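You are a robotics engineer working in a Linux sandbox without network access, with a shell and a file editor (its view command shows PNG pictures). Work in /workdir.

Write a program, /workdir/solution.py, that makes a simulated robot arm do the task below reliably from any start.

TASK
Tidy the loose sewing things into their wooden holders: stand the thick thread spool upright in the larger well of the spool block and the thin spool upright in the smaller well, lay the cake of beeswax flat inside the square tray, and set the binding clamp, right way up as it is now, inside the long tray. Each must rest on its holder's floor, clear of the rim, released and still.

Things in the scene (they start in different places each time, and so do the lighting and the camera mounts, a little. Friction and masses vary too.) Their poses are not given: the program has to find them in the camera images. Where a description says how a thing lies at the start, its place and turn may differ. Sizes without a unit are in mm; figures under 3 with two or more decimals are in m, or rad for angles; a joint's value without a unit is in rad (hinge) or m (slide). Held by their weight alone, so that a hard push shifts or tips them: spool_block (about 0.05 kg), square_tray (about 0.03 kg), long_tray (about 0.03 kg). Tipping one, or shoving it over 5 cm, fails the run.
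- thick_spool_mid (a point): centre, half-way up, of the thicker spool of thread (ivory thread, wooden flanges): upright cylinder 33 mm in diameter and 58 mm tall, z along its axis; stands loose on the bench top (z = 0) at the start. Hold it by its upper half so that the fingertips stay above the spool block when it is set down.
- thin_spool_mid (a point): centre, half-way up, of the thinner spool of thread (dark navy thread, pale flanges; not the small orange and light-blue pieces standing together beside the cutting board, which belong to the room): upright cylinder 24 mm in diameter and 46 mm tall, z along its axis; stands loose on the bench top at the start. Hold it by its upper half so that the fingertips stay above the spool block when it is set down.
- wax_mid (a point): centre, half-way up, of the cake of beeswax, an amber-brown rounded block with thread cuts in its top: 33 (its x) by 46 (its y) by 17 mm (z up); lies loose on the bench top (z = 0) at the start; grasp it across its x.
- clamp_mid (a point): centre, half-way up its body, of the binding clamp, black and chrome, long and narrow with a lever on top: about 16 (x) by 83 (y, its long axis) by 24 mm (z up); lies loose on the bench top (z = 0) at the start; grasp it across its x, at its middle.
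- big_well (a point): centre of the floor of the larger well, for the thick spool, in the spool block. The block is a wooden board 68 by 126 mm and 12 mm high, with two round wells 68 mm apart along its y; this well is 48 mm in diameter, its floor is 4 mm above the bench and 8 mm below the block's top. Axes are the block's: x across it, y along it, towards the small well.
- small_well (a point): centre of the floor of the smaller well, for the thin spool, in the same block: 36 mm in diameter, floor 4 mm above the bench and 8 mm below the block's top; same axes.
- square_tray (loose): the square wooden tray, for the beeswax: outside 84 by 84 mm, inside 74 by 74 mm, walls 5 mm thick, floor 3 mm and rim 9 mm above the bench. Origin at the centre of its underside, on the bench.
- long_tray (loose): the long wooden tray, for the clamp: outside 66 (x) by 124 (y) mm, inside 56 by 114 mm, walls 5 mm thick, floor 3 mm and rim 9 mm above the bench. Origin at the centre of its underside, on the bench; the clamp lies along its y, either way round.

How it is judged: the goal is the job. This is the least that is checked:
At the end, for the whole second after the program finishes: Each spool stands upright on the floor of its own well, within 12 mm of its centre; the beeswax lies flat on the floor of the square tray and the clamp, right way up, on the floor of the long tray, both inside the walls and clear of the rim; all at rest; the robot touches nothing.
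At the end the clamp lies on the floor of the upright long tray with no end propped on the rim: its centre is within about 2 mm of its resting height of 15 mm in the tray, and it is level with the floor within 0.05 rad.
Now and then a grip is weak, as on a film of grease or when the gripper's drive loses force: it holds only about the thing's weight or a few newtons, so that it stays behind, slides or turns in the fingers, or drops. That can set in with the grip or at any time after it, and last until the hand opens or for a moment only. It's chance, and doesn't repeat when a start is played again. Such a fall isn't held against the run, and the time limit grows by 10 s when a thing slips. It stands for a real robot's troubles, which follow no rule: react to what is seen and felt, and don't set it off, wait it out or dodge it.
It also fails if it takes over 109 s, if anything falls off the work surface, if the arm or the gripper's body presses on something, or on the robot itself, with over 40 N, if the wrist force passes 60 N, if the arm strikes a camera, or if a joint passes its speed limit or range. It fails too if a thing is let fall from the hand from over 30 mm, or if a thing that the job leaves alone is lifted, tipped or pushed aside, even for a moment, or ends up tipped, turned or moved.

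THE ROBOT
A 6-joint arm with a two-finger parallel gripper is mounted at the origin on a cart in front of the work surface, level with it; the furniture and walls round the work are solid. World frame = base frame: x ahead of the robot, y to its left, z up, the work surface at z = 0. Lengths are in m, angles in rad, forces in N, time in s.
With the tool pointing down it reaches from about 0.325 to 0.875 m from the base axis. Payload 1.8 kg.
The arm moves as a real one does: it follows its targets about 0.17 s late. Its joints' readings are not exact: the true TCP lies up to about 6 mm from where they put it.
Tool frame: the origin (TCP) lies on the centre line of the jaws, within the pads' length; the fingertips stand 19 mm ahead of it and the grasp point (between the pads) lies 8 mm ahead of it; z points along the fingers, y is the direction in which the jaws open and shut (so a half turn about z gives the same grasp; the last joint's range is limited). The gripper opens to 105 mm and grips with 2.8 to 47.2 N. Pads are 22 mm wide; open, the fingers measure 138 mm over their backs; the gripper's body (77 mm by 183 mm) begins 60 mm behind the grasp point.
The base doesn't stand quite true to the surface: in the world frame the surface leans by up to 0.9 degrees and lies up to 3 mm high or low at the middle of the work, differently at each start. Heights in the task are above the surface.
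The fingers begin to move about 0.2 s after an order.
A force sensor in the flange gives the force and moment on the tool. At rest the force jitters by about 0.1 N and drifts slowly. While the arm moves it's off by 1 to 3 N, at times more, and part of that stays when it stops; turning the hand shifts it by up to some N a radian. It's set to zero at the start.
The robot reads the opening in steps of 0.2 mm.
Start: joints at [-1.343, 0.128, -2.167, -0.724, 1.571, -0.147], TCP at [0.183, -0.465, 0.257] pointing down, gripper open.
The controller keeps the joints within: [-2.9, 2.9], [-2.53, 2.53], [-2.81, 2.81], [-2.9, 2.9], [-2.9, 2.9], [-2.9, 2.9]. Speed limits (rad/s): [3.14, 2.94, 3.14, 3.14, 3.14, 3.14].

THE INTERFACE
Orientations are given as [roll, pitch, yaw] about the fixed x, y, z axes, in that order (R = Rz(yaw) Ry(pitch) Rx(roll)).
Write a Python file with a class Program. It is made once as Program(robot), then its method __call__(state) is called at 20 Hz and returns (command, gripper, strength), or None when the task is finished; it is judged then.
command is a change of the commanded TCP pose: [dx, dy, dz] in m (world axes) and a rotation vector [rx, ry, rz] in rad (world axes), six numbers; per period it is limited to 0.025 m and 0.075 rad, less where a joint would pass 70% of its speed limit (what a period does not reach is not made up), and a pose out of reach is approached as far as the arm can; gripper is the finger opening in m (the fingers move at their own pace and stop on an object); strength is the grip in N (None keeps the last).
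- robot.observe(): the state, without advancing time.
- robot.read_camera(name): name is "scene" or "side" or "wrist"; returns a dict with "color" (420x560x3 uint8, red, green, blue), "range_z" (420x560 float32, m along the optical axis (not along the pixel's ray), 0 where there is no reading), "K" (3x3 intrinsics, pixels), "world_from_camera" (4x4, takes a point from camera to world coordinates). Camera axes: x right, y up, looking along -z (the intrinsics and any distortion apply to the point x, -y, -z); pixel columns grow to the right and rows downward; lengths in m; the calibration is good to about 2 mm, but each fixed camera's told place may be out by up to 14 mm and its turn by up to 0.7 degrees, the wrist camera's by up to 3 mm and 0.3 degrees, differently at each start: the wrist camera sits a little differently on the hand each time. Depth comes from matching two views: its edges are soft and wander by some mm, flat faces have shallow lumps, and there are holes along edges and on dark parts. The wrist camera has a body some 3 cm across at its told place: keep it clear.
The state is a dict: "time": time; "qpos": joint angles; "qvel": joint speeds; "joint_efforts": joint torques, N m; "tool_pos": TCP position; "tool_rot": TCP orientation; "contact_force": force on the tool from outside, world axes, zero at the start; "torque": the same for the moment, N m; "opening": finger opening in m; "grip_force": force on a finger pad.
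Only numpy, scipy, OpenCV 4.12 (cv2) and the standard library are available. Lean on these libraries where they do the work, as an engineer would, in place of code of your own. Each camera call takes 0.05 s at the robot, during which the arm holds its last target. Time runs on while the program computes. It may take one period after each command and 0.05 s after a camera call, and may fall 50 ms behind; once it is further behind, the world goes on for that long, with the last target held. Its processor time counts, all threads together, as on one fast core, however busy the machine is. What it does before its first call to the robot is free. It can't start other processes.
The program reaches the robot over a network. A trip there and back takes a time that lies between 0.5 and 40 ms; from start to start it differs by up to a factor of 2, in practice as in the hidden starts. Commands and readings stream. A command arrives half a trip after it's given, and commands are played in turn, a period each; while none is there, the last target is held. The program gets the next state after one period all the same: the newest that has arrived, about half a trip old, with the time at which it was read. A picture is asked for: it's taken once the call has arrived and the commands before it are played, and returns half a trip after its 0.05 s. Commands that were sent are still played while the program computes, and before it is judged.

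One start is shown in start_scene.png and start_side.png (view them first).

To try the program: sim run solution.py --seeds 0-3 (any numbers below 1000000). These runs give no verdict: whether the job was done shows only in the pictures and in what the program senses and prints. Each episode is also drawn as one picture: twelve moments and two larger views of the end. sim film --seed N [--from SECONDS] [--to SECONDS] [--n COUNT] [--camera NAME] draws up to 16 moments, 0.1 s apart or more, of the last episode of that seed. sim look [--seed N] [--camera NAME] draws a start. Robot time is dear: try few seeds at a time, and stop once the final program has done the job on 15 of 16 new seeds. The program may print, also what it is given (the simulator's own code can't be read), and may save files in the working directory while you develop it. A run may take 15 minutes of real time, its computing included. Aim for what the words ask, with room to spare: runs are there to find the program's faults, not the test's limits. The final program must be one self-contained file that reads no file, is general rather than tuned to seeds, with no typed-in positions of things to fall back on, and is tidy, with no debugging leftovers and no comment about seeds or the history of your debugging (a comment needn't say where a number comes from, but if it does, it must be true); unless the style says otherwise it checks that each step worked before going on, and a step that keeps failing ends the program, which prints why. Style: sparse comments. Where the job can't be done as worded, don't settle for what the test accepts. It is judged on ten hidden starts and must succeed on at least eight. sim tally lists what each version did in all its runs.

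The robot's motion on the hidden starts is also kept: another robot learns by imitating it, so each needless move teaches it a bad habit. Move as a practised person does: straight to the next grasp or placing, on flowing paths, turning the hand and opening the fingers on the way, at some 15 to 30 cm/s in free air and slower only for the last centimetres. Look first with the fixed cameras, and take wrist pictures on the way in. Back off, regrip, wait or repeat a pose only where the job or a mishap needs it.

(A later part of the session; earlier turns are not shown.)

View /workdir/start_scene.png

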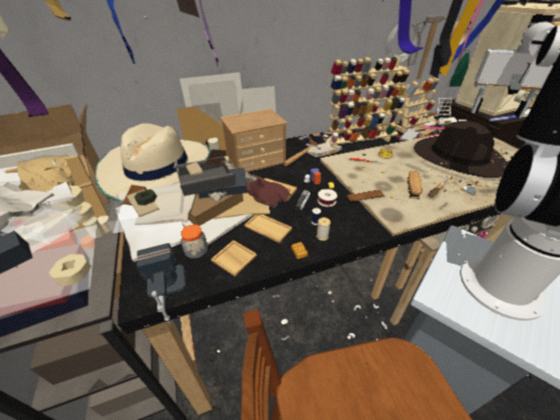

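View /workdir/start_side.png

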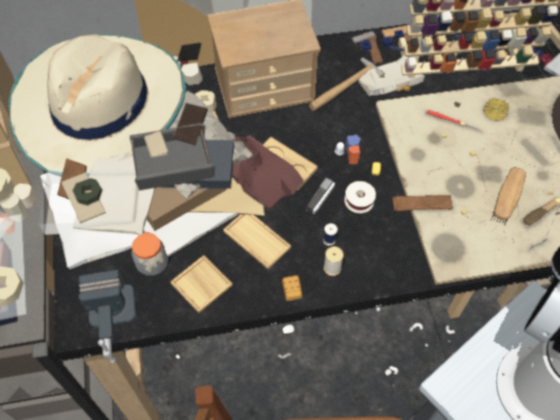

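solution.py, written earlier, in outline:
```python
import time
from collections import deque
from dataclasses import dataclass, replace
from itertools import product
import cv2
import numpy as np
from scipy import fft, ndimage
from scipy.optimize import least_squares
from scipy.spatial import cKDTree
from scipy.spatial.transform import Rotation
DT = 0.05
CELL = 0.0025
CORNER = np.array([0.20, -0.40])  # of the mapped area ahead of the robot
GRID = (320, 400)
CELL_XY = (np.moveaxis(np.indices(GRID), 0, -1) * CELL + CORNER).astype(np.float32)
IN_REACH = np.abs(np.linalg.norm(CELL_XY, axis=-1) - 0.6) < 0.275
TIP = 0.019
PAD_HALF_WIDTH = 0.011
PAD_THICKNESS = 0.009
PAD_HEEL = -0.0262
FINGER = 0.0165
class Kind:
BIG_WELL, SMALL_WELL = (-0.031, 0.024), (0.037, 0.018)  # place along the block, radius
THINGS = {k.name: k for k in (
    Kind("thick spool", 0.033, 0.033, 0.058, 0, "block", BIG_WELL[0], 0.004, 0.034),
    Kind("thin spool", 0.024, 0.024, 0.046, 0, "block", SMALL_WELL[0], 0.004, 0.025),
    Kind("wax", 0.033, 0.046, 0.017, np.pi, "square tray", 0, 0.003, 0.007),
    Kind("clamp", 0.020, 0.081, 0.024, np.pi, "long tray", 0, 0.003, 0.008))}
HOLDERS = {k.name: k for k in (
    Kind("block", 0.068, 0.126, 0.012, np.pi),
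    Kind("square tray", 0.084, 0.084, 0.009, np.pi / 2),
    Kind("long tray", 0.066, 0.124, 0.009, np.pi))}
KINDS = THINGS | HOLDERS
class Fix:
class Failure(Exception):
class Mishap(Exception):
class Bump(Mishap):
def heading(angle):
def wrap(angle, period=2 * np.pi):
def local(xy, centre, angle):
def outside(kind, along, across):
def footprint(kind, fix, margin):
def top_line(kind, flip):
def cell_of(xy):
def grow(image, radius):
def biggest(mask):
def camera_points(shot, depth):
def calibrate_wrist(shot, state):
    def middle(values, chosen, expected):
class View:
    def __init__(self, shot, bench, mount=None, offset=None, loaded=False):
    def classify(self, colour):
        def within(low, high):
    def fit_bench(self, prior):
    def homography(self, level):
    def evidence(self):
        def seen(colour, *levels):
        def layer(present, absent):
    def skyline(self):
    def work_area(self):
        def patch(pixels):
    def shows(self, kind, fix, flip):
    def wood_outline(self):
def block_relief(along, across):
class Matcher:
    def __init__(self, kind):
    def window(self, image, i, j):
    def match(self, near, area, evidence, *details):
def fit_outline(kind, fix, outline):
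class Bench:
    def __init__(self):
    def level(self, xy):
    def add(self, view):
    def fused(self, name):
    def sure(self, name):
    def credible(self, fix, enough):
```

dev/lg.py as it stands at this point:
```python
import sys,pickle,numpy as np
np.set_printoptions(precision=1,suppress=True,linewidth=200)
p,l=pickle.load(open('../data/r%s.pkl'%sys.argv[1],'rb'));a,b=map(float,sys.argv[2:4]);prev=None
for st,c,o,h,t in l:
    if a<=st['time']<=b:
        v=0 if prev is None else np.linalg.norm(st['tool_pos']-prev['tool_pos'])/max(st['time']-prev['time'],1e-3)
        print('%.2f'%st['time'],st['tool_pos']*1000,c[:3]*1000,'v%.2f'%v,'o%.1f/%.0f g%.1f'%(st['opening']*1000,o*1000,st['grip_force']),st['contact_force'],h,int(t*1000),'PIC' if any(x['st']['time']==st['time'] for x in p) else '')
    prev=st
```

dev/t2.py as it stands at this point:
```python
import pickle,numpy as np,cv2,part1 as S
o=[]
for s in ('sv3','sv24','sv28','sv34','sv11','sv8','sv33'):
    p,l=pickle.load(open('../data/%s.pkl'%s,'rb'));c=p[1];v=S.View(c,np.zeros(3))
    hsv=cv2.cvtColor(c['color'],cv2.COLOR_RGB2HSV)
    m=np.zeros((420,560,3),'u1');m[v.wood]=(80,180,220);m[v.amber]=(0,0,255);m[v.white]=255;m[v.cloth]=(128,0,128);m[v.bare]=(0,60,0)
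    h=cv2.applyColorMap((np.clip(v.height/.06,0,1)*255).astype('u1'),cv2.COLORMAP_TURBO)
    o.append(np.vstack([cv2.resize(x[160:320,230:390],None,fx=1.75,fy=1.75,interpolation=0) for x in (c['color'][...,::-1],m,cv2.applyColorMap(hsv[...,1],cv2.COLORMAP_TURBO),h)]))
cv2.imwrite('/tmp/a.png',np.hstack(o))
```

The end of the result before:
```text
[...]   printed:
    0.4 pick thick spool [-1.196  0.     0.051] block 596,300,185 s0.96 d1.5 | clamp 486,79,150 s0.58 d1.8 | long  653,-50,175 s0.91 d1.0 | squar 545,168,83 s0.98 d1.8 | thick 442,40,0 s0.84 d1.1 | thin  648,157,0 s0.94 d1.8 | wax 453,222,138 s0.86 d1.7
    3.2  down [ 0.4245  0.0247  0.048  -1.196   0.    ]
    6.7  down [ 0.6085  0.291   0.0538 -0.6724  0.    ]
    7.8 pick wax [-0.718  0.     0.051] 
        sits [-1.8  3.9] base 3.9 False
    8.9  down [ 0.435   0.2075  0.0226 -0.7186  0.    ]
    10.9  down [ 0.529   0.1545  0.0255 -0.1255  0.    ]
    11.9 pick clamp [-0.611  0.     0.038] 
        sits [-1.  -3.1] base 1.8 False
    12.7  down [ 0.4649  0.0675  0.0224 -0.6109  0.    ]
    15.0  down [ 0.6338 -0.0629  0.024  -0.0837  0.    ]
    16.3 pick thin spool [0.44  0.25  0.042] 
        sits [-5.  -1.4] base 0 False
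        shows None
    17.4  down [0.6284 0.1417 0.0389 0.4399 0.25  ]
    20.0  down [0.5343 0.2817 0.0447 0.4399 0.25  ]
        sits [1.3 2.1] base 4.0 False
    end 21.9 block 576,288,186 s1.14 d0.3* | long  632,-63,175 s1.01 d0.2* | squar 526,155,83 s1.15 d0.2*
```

```bash
cd /workdir/dev; python3 lg.py 0 4.3 6.6; python3 lg.py 1 8.9 10.2; echo; python3 lg.py 24 27.0 28.6; grep -A3 hold ../data/out1.txt | sed -n 1,24p
cat > pv.py <<'E'
import sys,pickle,numpy as np,cv2
# contact sheet of the pictures a run took
p,l=pickle.load(open('../data/r%s.pkl'%sys.argv[1],'rb'));a,b=map(float,sys.argv[2:4])
im=[]
for c in p:
    if a<=c['st']['time']<=b:
        x=c['color'][...,::-1].copy();cv2.putText(x,c['tag'],(5,25),0,.8,(0,255,0),2);im.append(x)
im=im[:12]
while len(im)%3: im.append(im[0]*0)
cv2.imwrite('/tmp/a.png',np.vstack([np.hstack(im[i:i+3]) for i in range(0,len(im),3)]))
E
python3 pv.py 24 18 31
```

View /tmp/a.png

```text
4.33 [459.1  82.2  53.3] [457.9  81.4  50.4] v0.02 o51.1/0 g0.0 [ 1.6 -0.5 -0.2] None 0 
4.38 [459.   82.2  52.8] [457.9  81.4  50.4] v0.01 o51.1/0 g0.0 [ 1.6 -0.7 -0.3] None 1 
4.43 [459.   82.2  52.5] [457.9  81.4  50.4] v0.00 o51.1/0 g0.0 [ 1.6 -0.3 -0.1] None 0 
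4.48 [459.1  82.2  52.5] [457.9  81.4  50.4] v0.00 o51.1/0 g0.0 [ 1.7 -0.4 -0.1] None 0 
4.53 [459.1  82.2  52.5] [457.9  81.4  50.4] v0.00 o51.1/0 g0.0 [ 1.7 -0.4 -0.4] None 0 
4.58 [458.8  82.2  52.3] [457.9  81.4  50.4] v0.01 o47.8/0 g0.0 [ 2.  -0.5 -0.1] None 0 
4.63 [458.3  82.2  52. ] [457.9  81.4  50.4] v0.01 o40.6/0 g0.0 [ 1.8 -0.3 -0. ] None 0 
4.68 [458.1  82.2  51.8] [457.9  81.4  50.4] v0.01 o32.2/0 g12.9 [ 1.  -0.7  1.6] None 0 
4.73 [458.1  82.1  51.8] [457.9  81.4  50.4] v0.00 o32.0/0 g18.0 [ 1.2 -0.3  2.4] None 0 
4.78 [458.2  81.8  51.8] [457.9  81.4  51. ] v0.01 o32.0/0 g18.0 [ 1.4 -0.2  1.7] thick spool 10 
4.83 [458.3  81.5  51.8] [457.9  81.4  52.7] v0.01 o32.0/0 g18.0 [ 1.6 -0.2  2.6] thick spool 0 
4.88 [458.3  81.2  51.8] [458.1  81.6  56.2] v0.00 o32.0/0 g18.0 [ 1.8 -0.5  0.9] thick spool 0 
4.93 [458.3  81.   51.8] [458.4  82.4  62.5] v0.00 o32.4/0 g3.5 [ 2.  -0.2 -0.1] thick spool 0 
4.98 [458.3  81.   51.8] [459.1  83.9  71.2] v0.00 o32.4/0 g2.3 [ 1.9 -0.2 -0.7] thick spool 0 
5.03 [457.9  80.9  52. ] [460.3  86.6  81.6] v0.01 o32.4/0 g2.1 [ 2.  -0.6 -0.8] thick spool 0 
5.08 [456.9  80.9  53.5] [462.3  90.8  92.3] v0.04 o32.4/0 g2.1 [ 1.7 -0.6 -1.8] thick spool 0 
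5.13 [456.5  80.9  57.9] [465.   96.8 101.9] v0.09 o32.4/0 g2.1 [ 0.9 -0.9 -2.1] thick spool 1 
5.18 [456.4  80.9  64.6] [468.7 104.8 109.5] v0.14 o32.4/0 g2.1 [ 1.9 -2.1 -1.6] thick spool 0 
5.23 [456.   82.1  72.8] [473.2 114.6 114.8] v0.17 o32.2/0 g2.1 [ 1.4 -2.  -1.2] thick spool 0 
5.28 [457.3  85.2  82.4] [478.  124.8 118.4] v0.20 o20.1/51 g0.0 [ 1.8 -1.8 -1.1] None 0 
5.33 [460.9  90.4  92.5] [482.3 134.4 120.6] v0.24 o7.0/51 g0.0 [ 1.5 -1.5 -0.2] None 0 
5.38 [465.5  97.3 101.7] [485.8 141.9 122. ] v0.25 o2.4/51 g0.0 [ 1.8 -0.7  0.5] None 1 
5.43 [470.3 105.5 108.9] [487.9 146.5 122.9] v0.24 o0.8/51 g0.0 [ 1.8 -0.9  0.3] None 0 
5.48 [474.7 114.4 113.7] [489.  148.7 123.3] v0.22 o0.4/51 g0.0 [ 1.8 -1.2  0.6] None 0 
5.53 [478.5 122.8 116.7] [489.3 149.5 123.5] v0.19 o3.6/51 g0.0 [ 2.3 -0.6  0.6] None 0 
5.58 [481.3 129.9 118.1] [489.3 149.5 123.5] v0.16 o10.9/51 g0.0 [ 1.8 -0.1  0.4] None 0 
5.63 [483.3 135.3 119. ] [489.3 149.5 123.5] v0.12 o19.7/51 g0.0 [ 1.3  0.  -0. ] None 0 
5.68 [485.  139.4 119.9] [489.3 149.5 123.5] v0.09 o28.9/51 g0.0 [ 2.4 -0.2  0.5] None 0 
5.73 [486.3 142.2 120.7] [489.3 149.5 123.5] v0.06 o38.4/51 g0.0 [ 2.6 -0.7  1. ] None 12 PIC
5.85 [487.7 145.8 121.7] [489.3 149.5 123.5] v0.03 o49.8/51 g0.0 [ 1.9 -0.6 -0.3] None 22 
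5.90 [488.  146.6 121.9] [489.3 149.5 123.5] v0.02 o50.7/51 g0.0 [ 1.9 -0.9  0.2] None 25 
5.95 [488.2 147.2 122. ] [489.3 149.5 123.5] v0.01 o50.9/51 g0.0 [ 2.3 -0.8 -0.1] None 27 
6.00 [488.4 147.6 122.3] [489.3 149.5 123.5] v0.01 o50.9/51 g0.0 [ 2.4 -0.5  0.1] None 30 
6.05 [488.6 148.  122.8] [489.3 149.5 123.5] v0.01 o51.1/51 g0.0 [ 1.7 -0.7 -0. ] None 13 
6.10 [488.9 148.3 123.3] [489.3 149.5 123.5] v0.01 o51.1/51 g0.0 [ 1.9 -0.1 -0. ] None 8 
6.15 [489.  148.5 123.7] [489.3 149.5 123.5] v0.01 o51.1/51 g0.0 [ 2.  -0.6 -0.3] None 10 
6.20 [489.2 148.7 124. ] [489.4 149.  122.8] v0.01 o51.1/42 g0.0 [ 1.9 -0.5 -0.1] None 16 PIC
6.32 [489.3 148.8 124.2] [489.8 147.6 120.7] v0.00 o51.1/42 g0.0 [ 2.  -0.7 -0.4] None 27 
6.37 [489.3 148.9 124.3] [490.5 144.9 116.5] v0.00 o51.1/42 g0.0 [ 1.8 -0.7 -0.3] None 26 
6.42 [489.3 148.9 124.3] [491.6 140.8 110.1] v0.00 o51.1/42 g0.0 [ 2.  -0.4 -0.5] None 25 
6.47 [489.3 148.9 124.2] [492.7 136.3 102.5] v0.00 o51.1/42 g0.0 [ 1.6 -0.6  0.3] None 27 
6.52 [490.1 149.  124. ] [493.8 132.3  94.7] v0.02 o47.8/42 g0.0 [ 1.  -0.8 -0.1] None 0 
6.57 [492.2 148.3 122.6] [494.5 129.6  87.6] v0.05 o44.0/42 g0.0 [ 1.  -0.5  0.8] None 0 
8.93 [407.3 132.2  24.9] [407.5 132.5  23.4] v0.00 o51.1/0 g0.0 [1.5 5.7 0.2] None 0 
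8.97 [407.4 132.1  24.9] [407.5 132.5  23.4] v0.00 o47.8/0 g0.0 [1.6 5.8 0.1] None 0 
9.03 [407.4 132.1  24.9] [407.5 132.5  23.4] v0.00 o40.6/0 g0.0 [2.  5.7 0.1] None 0 
9.07 [407.4 132.   24.8] [407.5 132.5  23.4] v0.00 o31.8/0 g0.0 [1.7 5.7 0.2] None 0 
9.12 [407.4 132.   24.8] [407.5 132.5  23.4] v0.00 o30.8/0 g17.9 [1.2 6.  1.5] None 0 
9.18 [407.4 132.   24.8] [407.5 132.5  23.4] v0.00 o30.8/0 g18.0 [1.6 5.6 2.6] None 0 
9.22 [407.5 132.   24.8] [407.5 132.5  24. ] v0.00 o30.8/0 g18.0 [1.4 5.8 3.3] wax 13 
9.28 [407.5 132.   24.8] [407.5 132.5  25.7] v0.00 o30.8/0 g18.1 [0.9 5.8 3.8] wax 0 
9.32 [407.5 132.   24.8] [407.8 132.3  29. ] v0.00 o31.2/0 g7.3 [1.7 5.9 2.2] wax 0 
9.38 [407.5 132.   24.8] [409.  131.4  34.1] v0.00 o31.2/0 g6.1 [1.8 5.4 2.2] wax 0 
9.43 [407.5 132.   24.8] [411.7 129.3  40.3] v0.00 o31.2/0 g5.9 [1.5 6.2 0.8] wax 0 
9.47 [407.4 131.8  25.2] [416.7 125.5  46.8] v0.01 o31.2/0 g5.9 [2.1 5.8 1. ] wax 0 
9.53 [407.1 131.2  26.5] [423.8 120.1  52.9] v0.03 o30.8/0 g5.9 [ 1.2  6.1 -0.2] wax 0 
9.57 [408.  130.1  30.2] [432.6 113.4  58.2] v0.08 o28.7/0 g6.3 [1.6 8.1 4.3] wax 0 
9.62 [410.3 128.   35.5] [441.7 106.5  63.3] v0.12 o14.5/51 g0.0 [ 0.9  4.8 -0.5] None 0 
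9.68 [414.6 124.8  41.3] [449.9 100.2  68.9] v0.16 o5.0/51 g0.0 [ 1.6  6.2 -0.9] None 0 
9.72 [421.4 120.3  47.7] [456.2  95.4  75.5] v0.21 o1.8/51 g0.0 [ 1.9  5.2 -0.3] None 0 
9.78 [429.4 114.9  53.9] [460.1  92.5  83.4] v0.23 o0.6/51 g0.0 [1.3 5.4 0.7] None 0 
9.82 [437.5 109.   59.8] [462.   91.1  92.2] v0.23 o0.4/51 g0.0 [2.7 5.8 0.5] None 1 
9.88 [444.8 103.3  65.6] [462.6  90.6 101. ] v0.22 o3.6/51 g0.0 [2.6 5.3 0.4] None 0 
9.93 [450.6  98.5  71.8] [462.6  90.6 108.7] v0.19 o10.9/51 g0.0 [ 2.2  5.2 -0.6] None 0 
9.97 [454.8  94.9  78.7] [462.6  90.6 114.5] v0.18 o19.7/51 g0.0 [ 2.2  5.4 -0.9] None 0 
10.03 [457.7  92.6  86.6] [462.6  90.6 117.9] v0.17 o28.9/51 g0.0 [ 2.6  5.  -0.4] None 0 
10.07 [459.6  91.3  94.9] [462.6  90.6 119.5] v0.17 o38.4/51 g0.0 [2.9 5.1 0.1] None 0 
10.12 [461.1  90.6 103.1] [462.6  90.6 120. ] v0.17 o46.2/51 g0.0 [2.5 5.3 1. ] None 0 
10.18 [462.1  90.3 110.1] [462.6  90.6 120. ] v0.14 o49.4/51 g0.0 [2.3 5.9 1. ] None 0 

27.02 [623.9 110.  156.2] [623.9 109.  150.3] v0.01 o38.0/38 g0.0 [ 4.5 -0.5 -0.4] None 0 
27.07 [624.  109.6 156. ] [623.9 109.  145.9] v0.01 o38.0/38 g0.0 [ 4.6 -0.3 -0.2] None 0 
27.12 [623.9 109.4 155.3] [623.9 109.  140.2] v0.02 o38.0/38 g0.0 [ 4.2 -0.6 -0.5] None 0 
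27.17 [623.6 109.1 153.7] [623.9 109.  133.6] v0.03 o38.0/38 g0.0 [ 4.2 -0.9 -0. ] None 0 
27.22 [623.8 108.9 151.3] [623.9 109.  126.6] v0.05 o38.0/38 g0.0 [ 4.2 -1.  -0.2] None 0 
27.27 [625.4 108.8 148.8] [623.9 109.  119.6] v0.06 o38.0/38 g0.0 [ 4.4 -0.9  0.3] None 0 
27.32 [627.2 108.6 145.2] [623.9 109.  112.6] v0.08 o38.0/38 g0.0 [ 5.6 -0.3  1.1] None 0 
27.37 [627.6 108.5 139.3] [623.9 109.  105.7] v0.12 o38.0/38 g0.0 [ 4.4 -1.3  0.3] None 0 
27.42 [627.1 108.5 131.9] [623.9 109.   99.3] v0.15 o38.0/38 g0.0 [ 4.1 -1.   0.4] None 0 
27.47 [626.6 108.4 124.4] [623.9 109.   93.5] v0.15 o38.0/38 g0.0 [ 3.9 -1.1 -0.2] None 0 
27.52 [626.5 108.4 117.1] [623.9 109.   88.7] v0.15 o38.0/38 g0.0 [ 4.5 -1.4 -0.5] None 0 
27.57 [626.4 108.4 110.1] [623.9 109.   85. ] v0.14 o38.0/38 g0.0 [ 3.8 -0.9 -0.3] None 0 
27.62 [626.2 108.4 103.5] [623.9 109.   82. ] v0.13 o38.0/38 g0.0 [ 4.6 -0.3 -0. ] None 0 
27.67 [625.9 108.4  97.4] [623.9 109.   79.6] v0.12 o38.0/38 g0.0 [ 4.7 -0.7 -0.4] None 0 
27.72 [625.4 108.4  91.9] [623.9 109.   77.4] v0.11 o38.0/38 g0.0 [ 5.3 -0.9 -0.7] None 0 
27.77 [624.9 108.4  87.5] [623.9 109.   75.1] v0.09 o38.0/38 g0.0 [ 4.8 -0.9 -0.1] None 0 
27.82 [624.6 108.4  84.1] [623.9 109.   72.9] v0.07 o38.0/38 g0.0 [ 4.5 -1.3  0.1] None 0 
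27.87 [624.5 108.4  81.5] [623.9 109.   70.6] v0.05 o38.0/38 g0.0 [ 4.1 -1.1  0.2] None 0 
27.92 [624.6 108.4  79.4] [623.9 109.   68.4] v0.04 o38.0/38 g0.0 [ 4.2 -1.4 -0.1] None 0 
27.97 [624.7 108.4  77.4] [623.9 109.   66.1] v0.04 o38.0/38 g0.0 [ 4.  -1.5 -0.4] None 0 
28.02 [624.7 108.4  75.4] [623.9 109.   63.9] v0.04 o38.0/38 g0.0 [ 4.5 -1.1  0.1] None 0 
28.07 [624.6 108.4  73.2] [623.9 109.   61.6] v0.04 o38.0/38 g0.0 [ 4.5 -0.9  0.1] None 0 
28.12 [624.5 108.4  70.8] [623.9 109.   59.4] v0.05 o38.0/38 g0.0 [ 4.5 -0.4  0.1] None 0 
28.17 [624.4 108.4  68.4] [623.9 109.   57.1] v0.05 o38.0/38 g0.0 [ 4.8 -0.7 -0.3] None 0 
28.22 [624.3 108.5  65.9] [623.9 109.   54.9] v0.05 o38.0/38 g0.0 [ 4.7 -0.8 -0.2] None 0 
28.27 [624.2 108.5  63.5] [623.9 109.   52.6] v0.05 o38.0/38 g0.0 [ 4.3 -0.8 -0.4] None 0 
28.32 [624.1 108.4  61.1] [623.9 109.   50.4] v0.05 o38.0/38 g0.0 [ 4.9 -0.5 -0.1] None 0 
28.37 [624.1 108.4  58.8] [623.9 109.   48.1] v0.05 o38.0/38 g0.0 [ 4.9 -0.7  0.1] None 0 
28.42 [624.  108.5  56.4] [623.9 109.   45.9] v0.05 o38.0/38 g0.0 [ 4.2 -0.6 -0.1] None 0 
28.47 [623.9 108.5  54.1] [623.9 109.   43.6] v0.05 o38.0/38 g0.0 [ 4.5 -0.3 -0.4] None 0 
28.52 [623.7 108.5  51.8] [623.9 109.   41.4] v0.05 o38.0/38 g0.0 [ 4.5 -0.8  0.2] None 0 
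28.57 [624.4 108.8  50.4] [624.4 108.8  52.9] v0.03 o38.0/38 g0.0 [ 2.6 -2.1 10.8] None 0 
        hold [-0.6523 44.2794] -> (array([-0.6, 44.6]), 0.0, False) 7 ms
    5.6  down [ 0.4954  0.1748  0.0454 -1.196   0.    ]
    6.7  released, push [ 0.  -0.1 -0.5]
    6.7 pick wax [-0.039  0.     0.051] 
--
        hold [-0.3029 26.0953] -> (array([-1.4, 26.9]), 0.043, False) 11 ms
        hold [-1.4453 26.9073] -> (array([-1.7, 27. ]), 0.043, False) 7 ms
    14.7  down [ 0.6497 -0.0485  0.0246 -0.0275  0.0431]
    15.8  released, push [-0.5  0.3  0.3]
    15.8 pick thick spool [0.496 0.    0.053] 
--
        hold [-0.1148 53.1104] -> (array([-3.8, 53.9]), 0.0, False) 11 ms
    18.9  down [0.5648 0.187  0.0548 0.4961 0.    ]
    20.0  released, push [-0.4  0.1  0.5]
    20.0 pick clamp [1.571 0.    0.038] 
--
        hold [ 0.4715 27.1098] -> (array([ 1.2, 27.6]), 0.0, False) 23 ms
        hold [ 1.1841 27.5674] -> (array([ 1.3, 27.6]), 0.0, False) 15 ms
    24.0  down [0.537  0.3145 0.0268 0.0152 0.    ]
    25.0  released, push [ 0.3 -0.4  1.1]
        sits [ 1.3 -1.7] base 2.5 False
```

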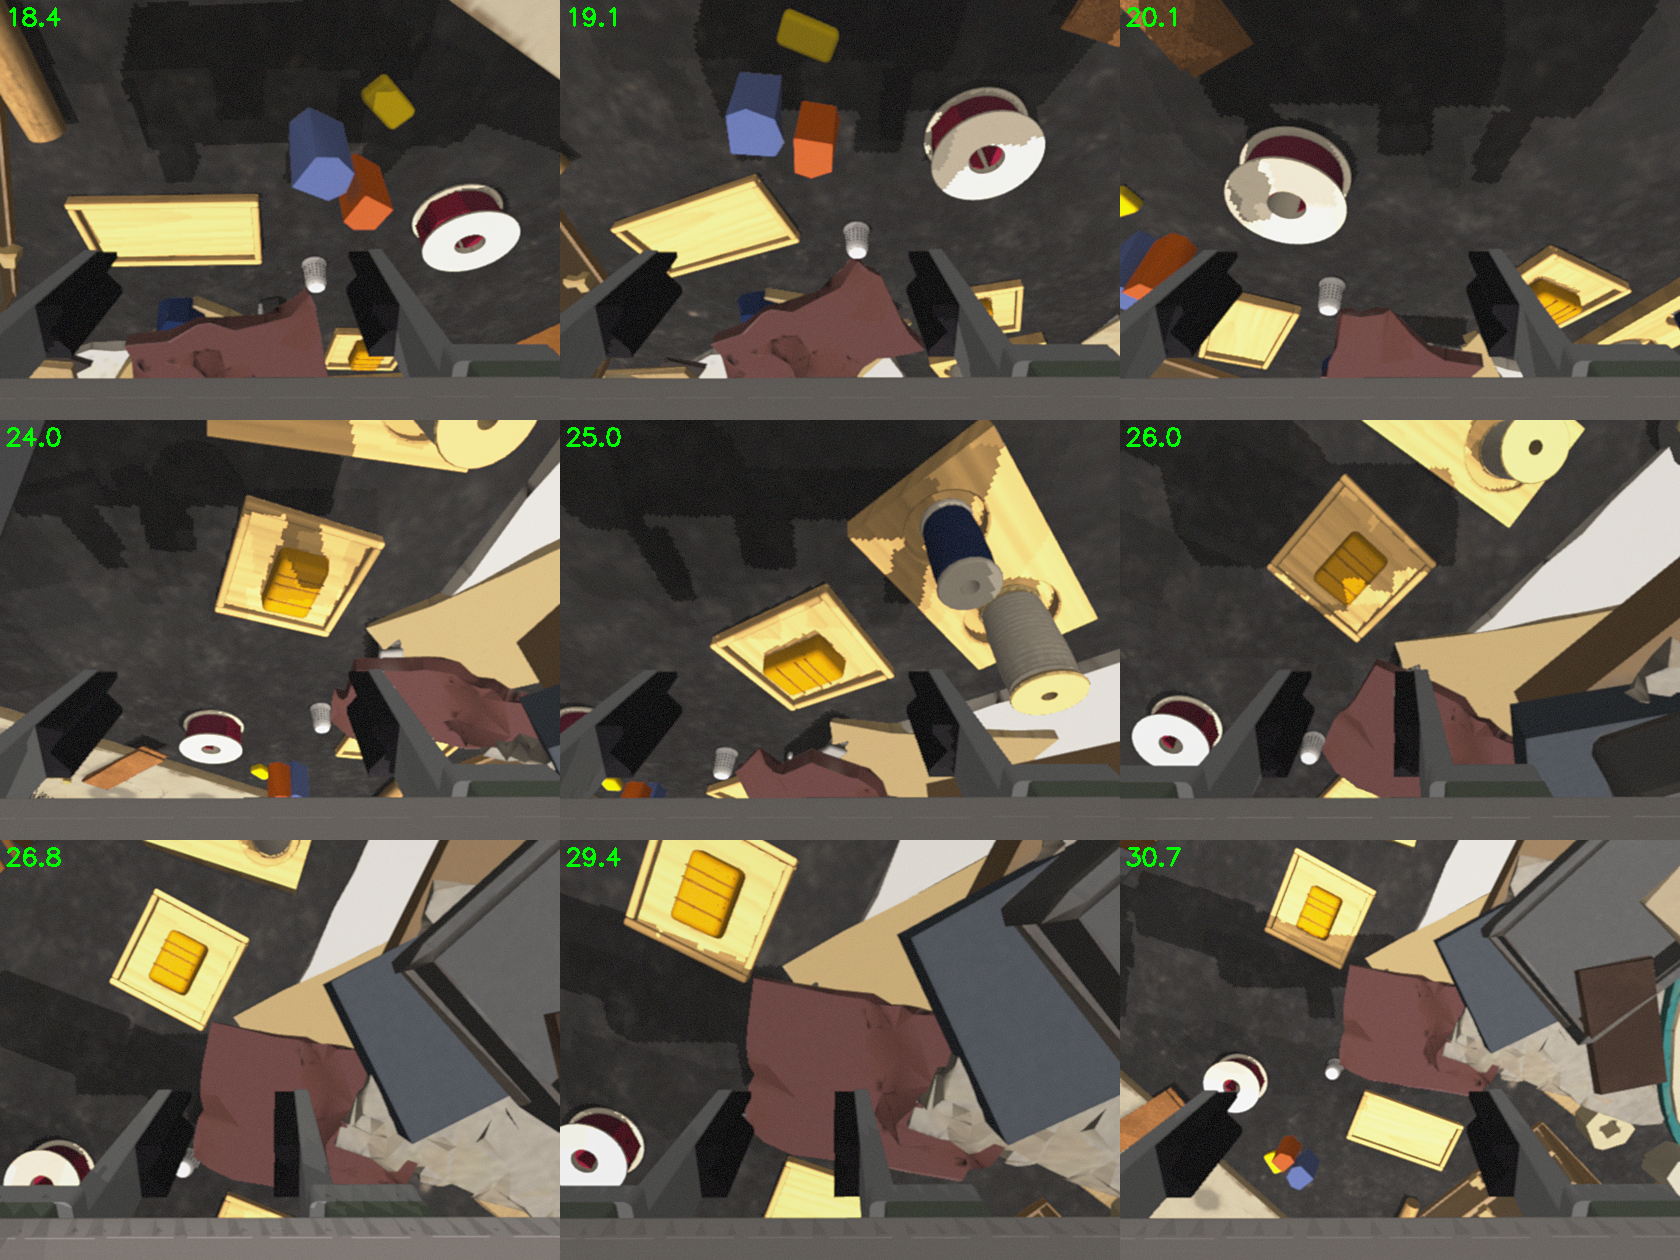

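```bash
cd /workdir/dev; cat > acc.py <<'E'
import sys,pickle,numpy as np,cv2
sys.path.insert(0,'..');import solution as S
rows=[]
for s in sys.argv[1:]:
    p,l=pickle.load(open('../data/r%s.pkl'%s,'rb'));mount,off=S.calibrate_wrist(p[0],p[0]['st']);B=S.Bench()
    for _ in B.update(S.View(p[1],np.zeros(3)),[*S.THINGS,'holders']):pass
    done=set();V=[]
    for c in p[2:]:
        v=S.View(c,B.plane,mount,off,bool(c['held']))
        for _ in B.update(v,['holders']):pass
        for n in ('thick spool','thin spool'):
            if n not in c['todo'] and n not in done: done.add(n);V.append((n,v,c))
    for n,v,c in V:
        k=S.THINGS[n];seat=S.seat_of(k,B.fixes['block']);ims=[]
        for lev in (k.height+.004,.012):
            ij=(seat-S.CORNER)/S.CELL;sc=.0002/S.CELL
            H=v.homography(lev)@np.array([[-sc,0,ij[1]+140*sc],[0,-sc,ij[0]+140*sc],[0,0,1]])
            im=cv2.warpPerspective(c['color'][...,::-1].copy(),H,(280,280),flags=cv2.INTER_LINEAR|cv2.WARP_INVERSE_MAP)
            r=k.width/2 if lev>.02 else (.024 if 'thick' in n else .018)
            cv2.circle(im,(140,140),int(r/.0002),(0,0,255));cv2.drawMarker(im,(140,140),(0,0,255));cv2.putText(im,s,(5,20),0,.6,(0,255,0));ims.append(im)
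        rows.append(np.vstack(ims))
while len(rows)%6: rows.append(rows[0]*0)
cv2.imwrite('/tmp/a.png',np.vstack([np.hstack(rows[i:i+6]) for i in range(0,len(rows),6)]))
E
python3 acc.py 24 28 0 1 2 33
```

View /tmp/a.png

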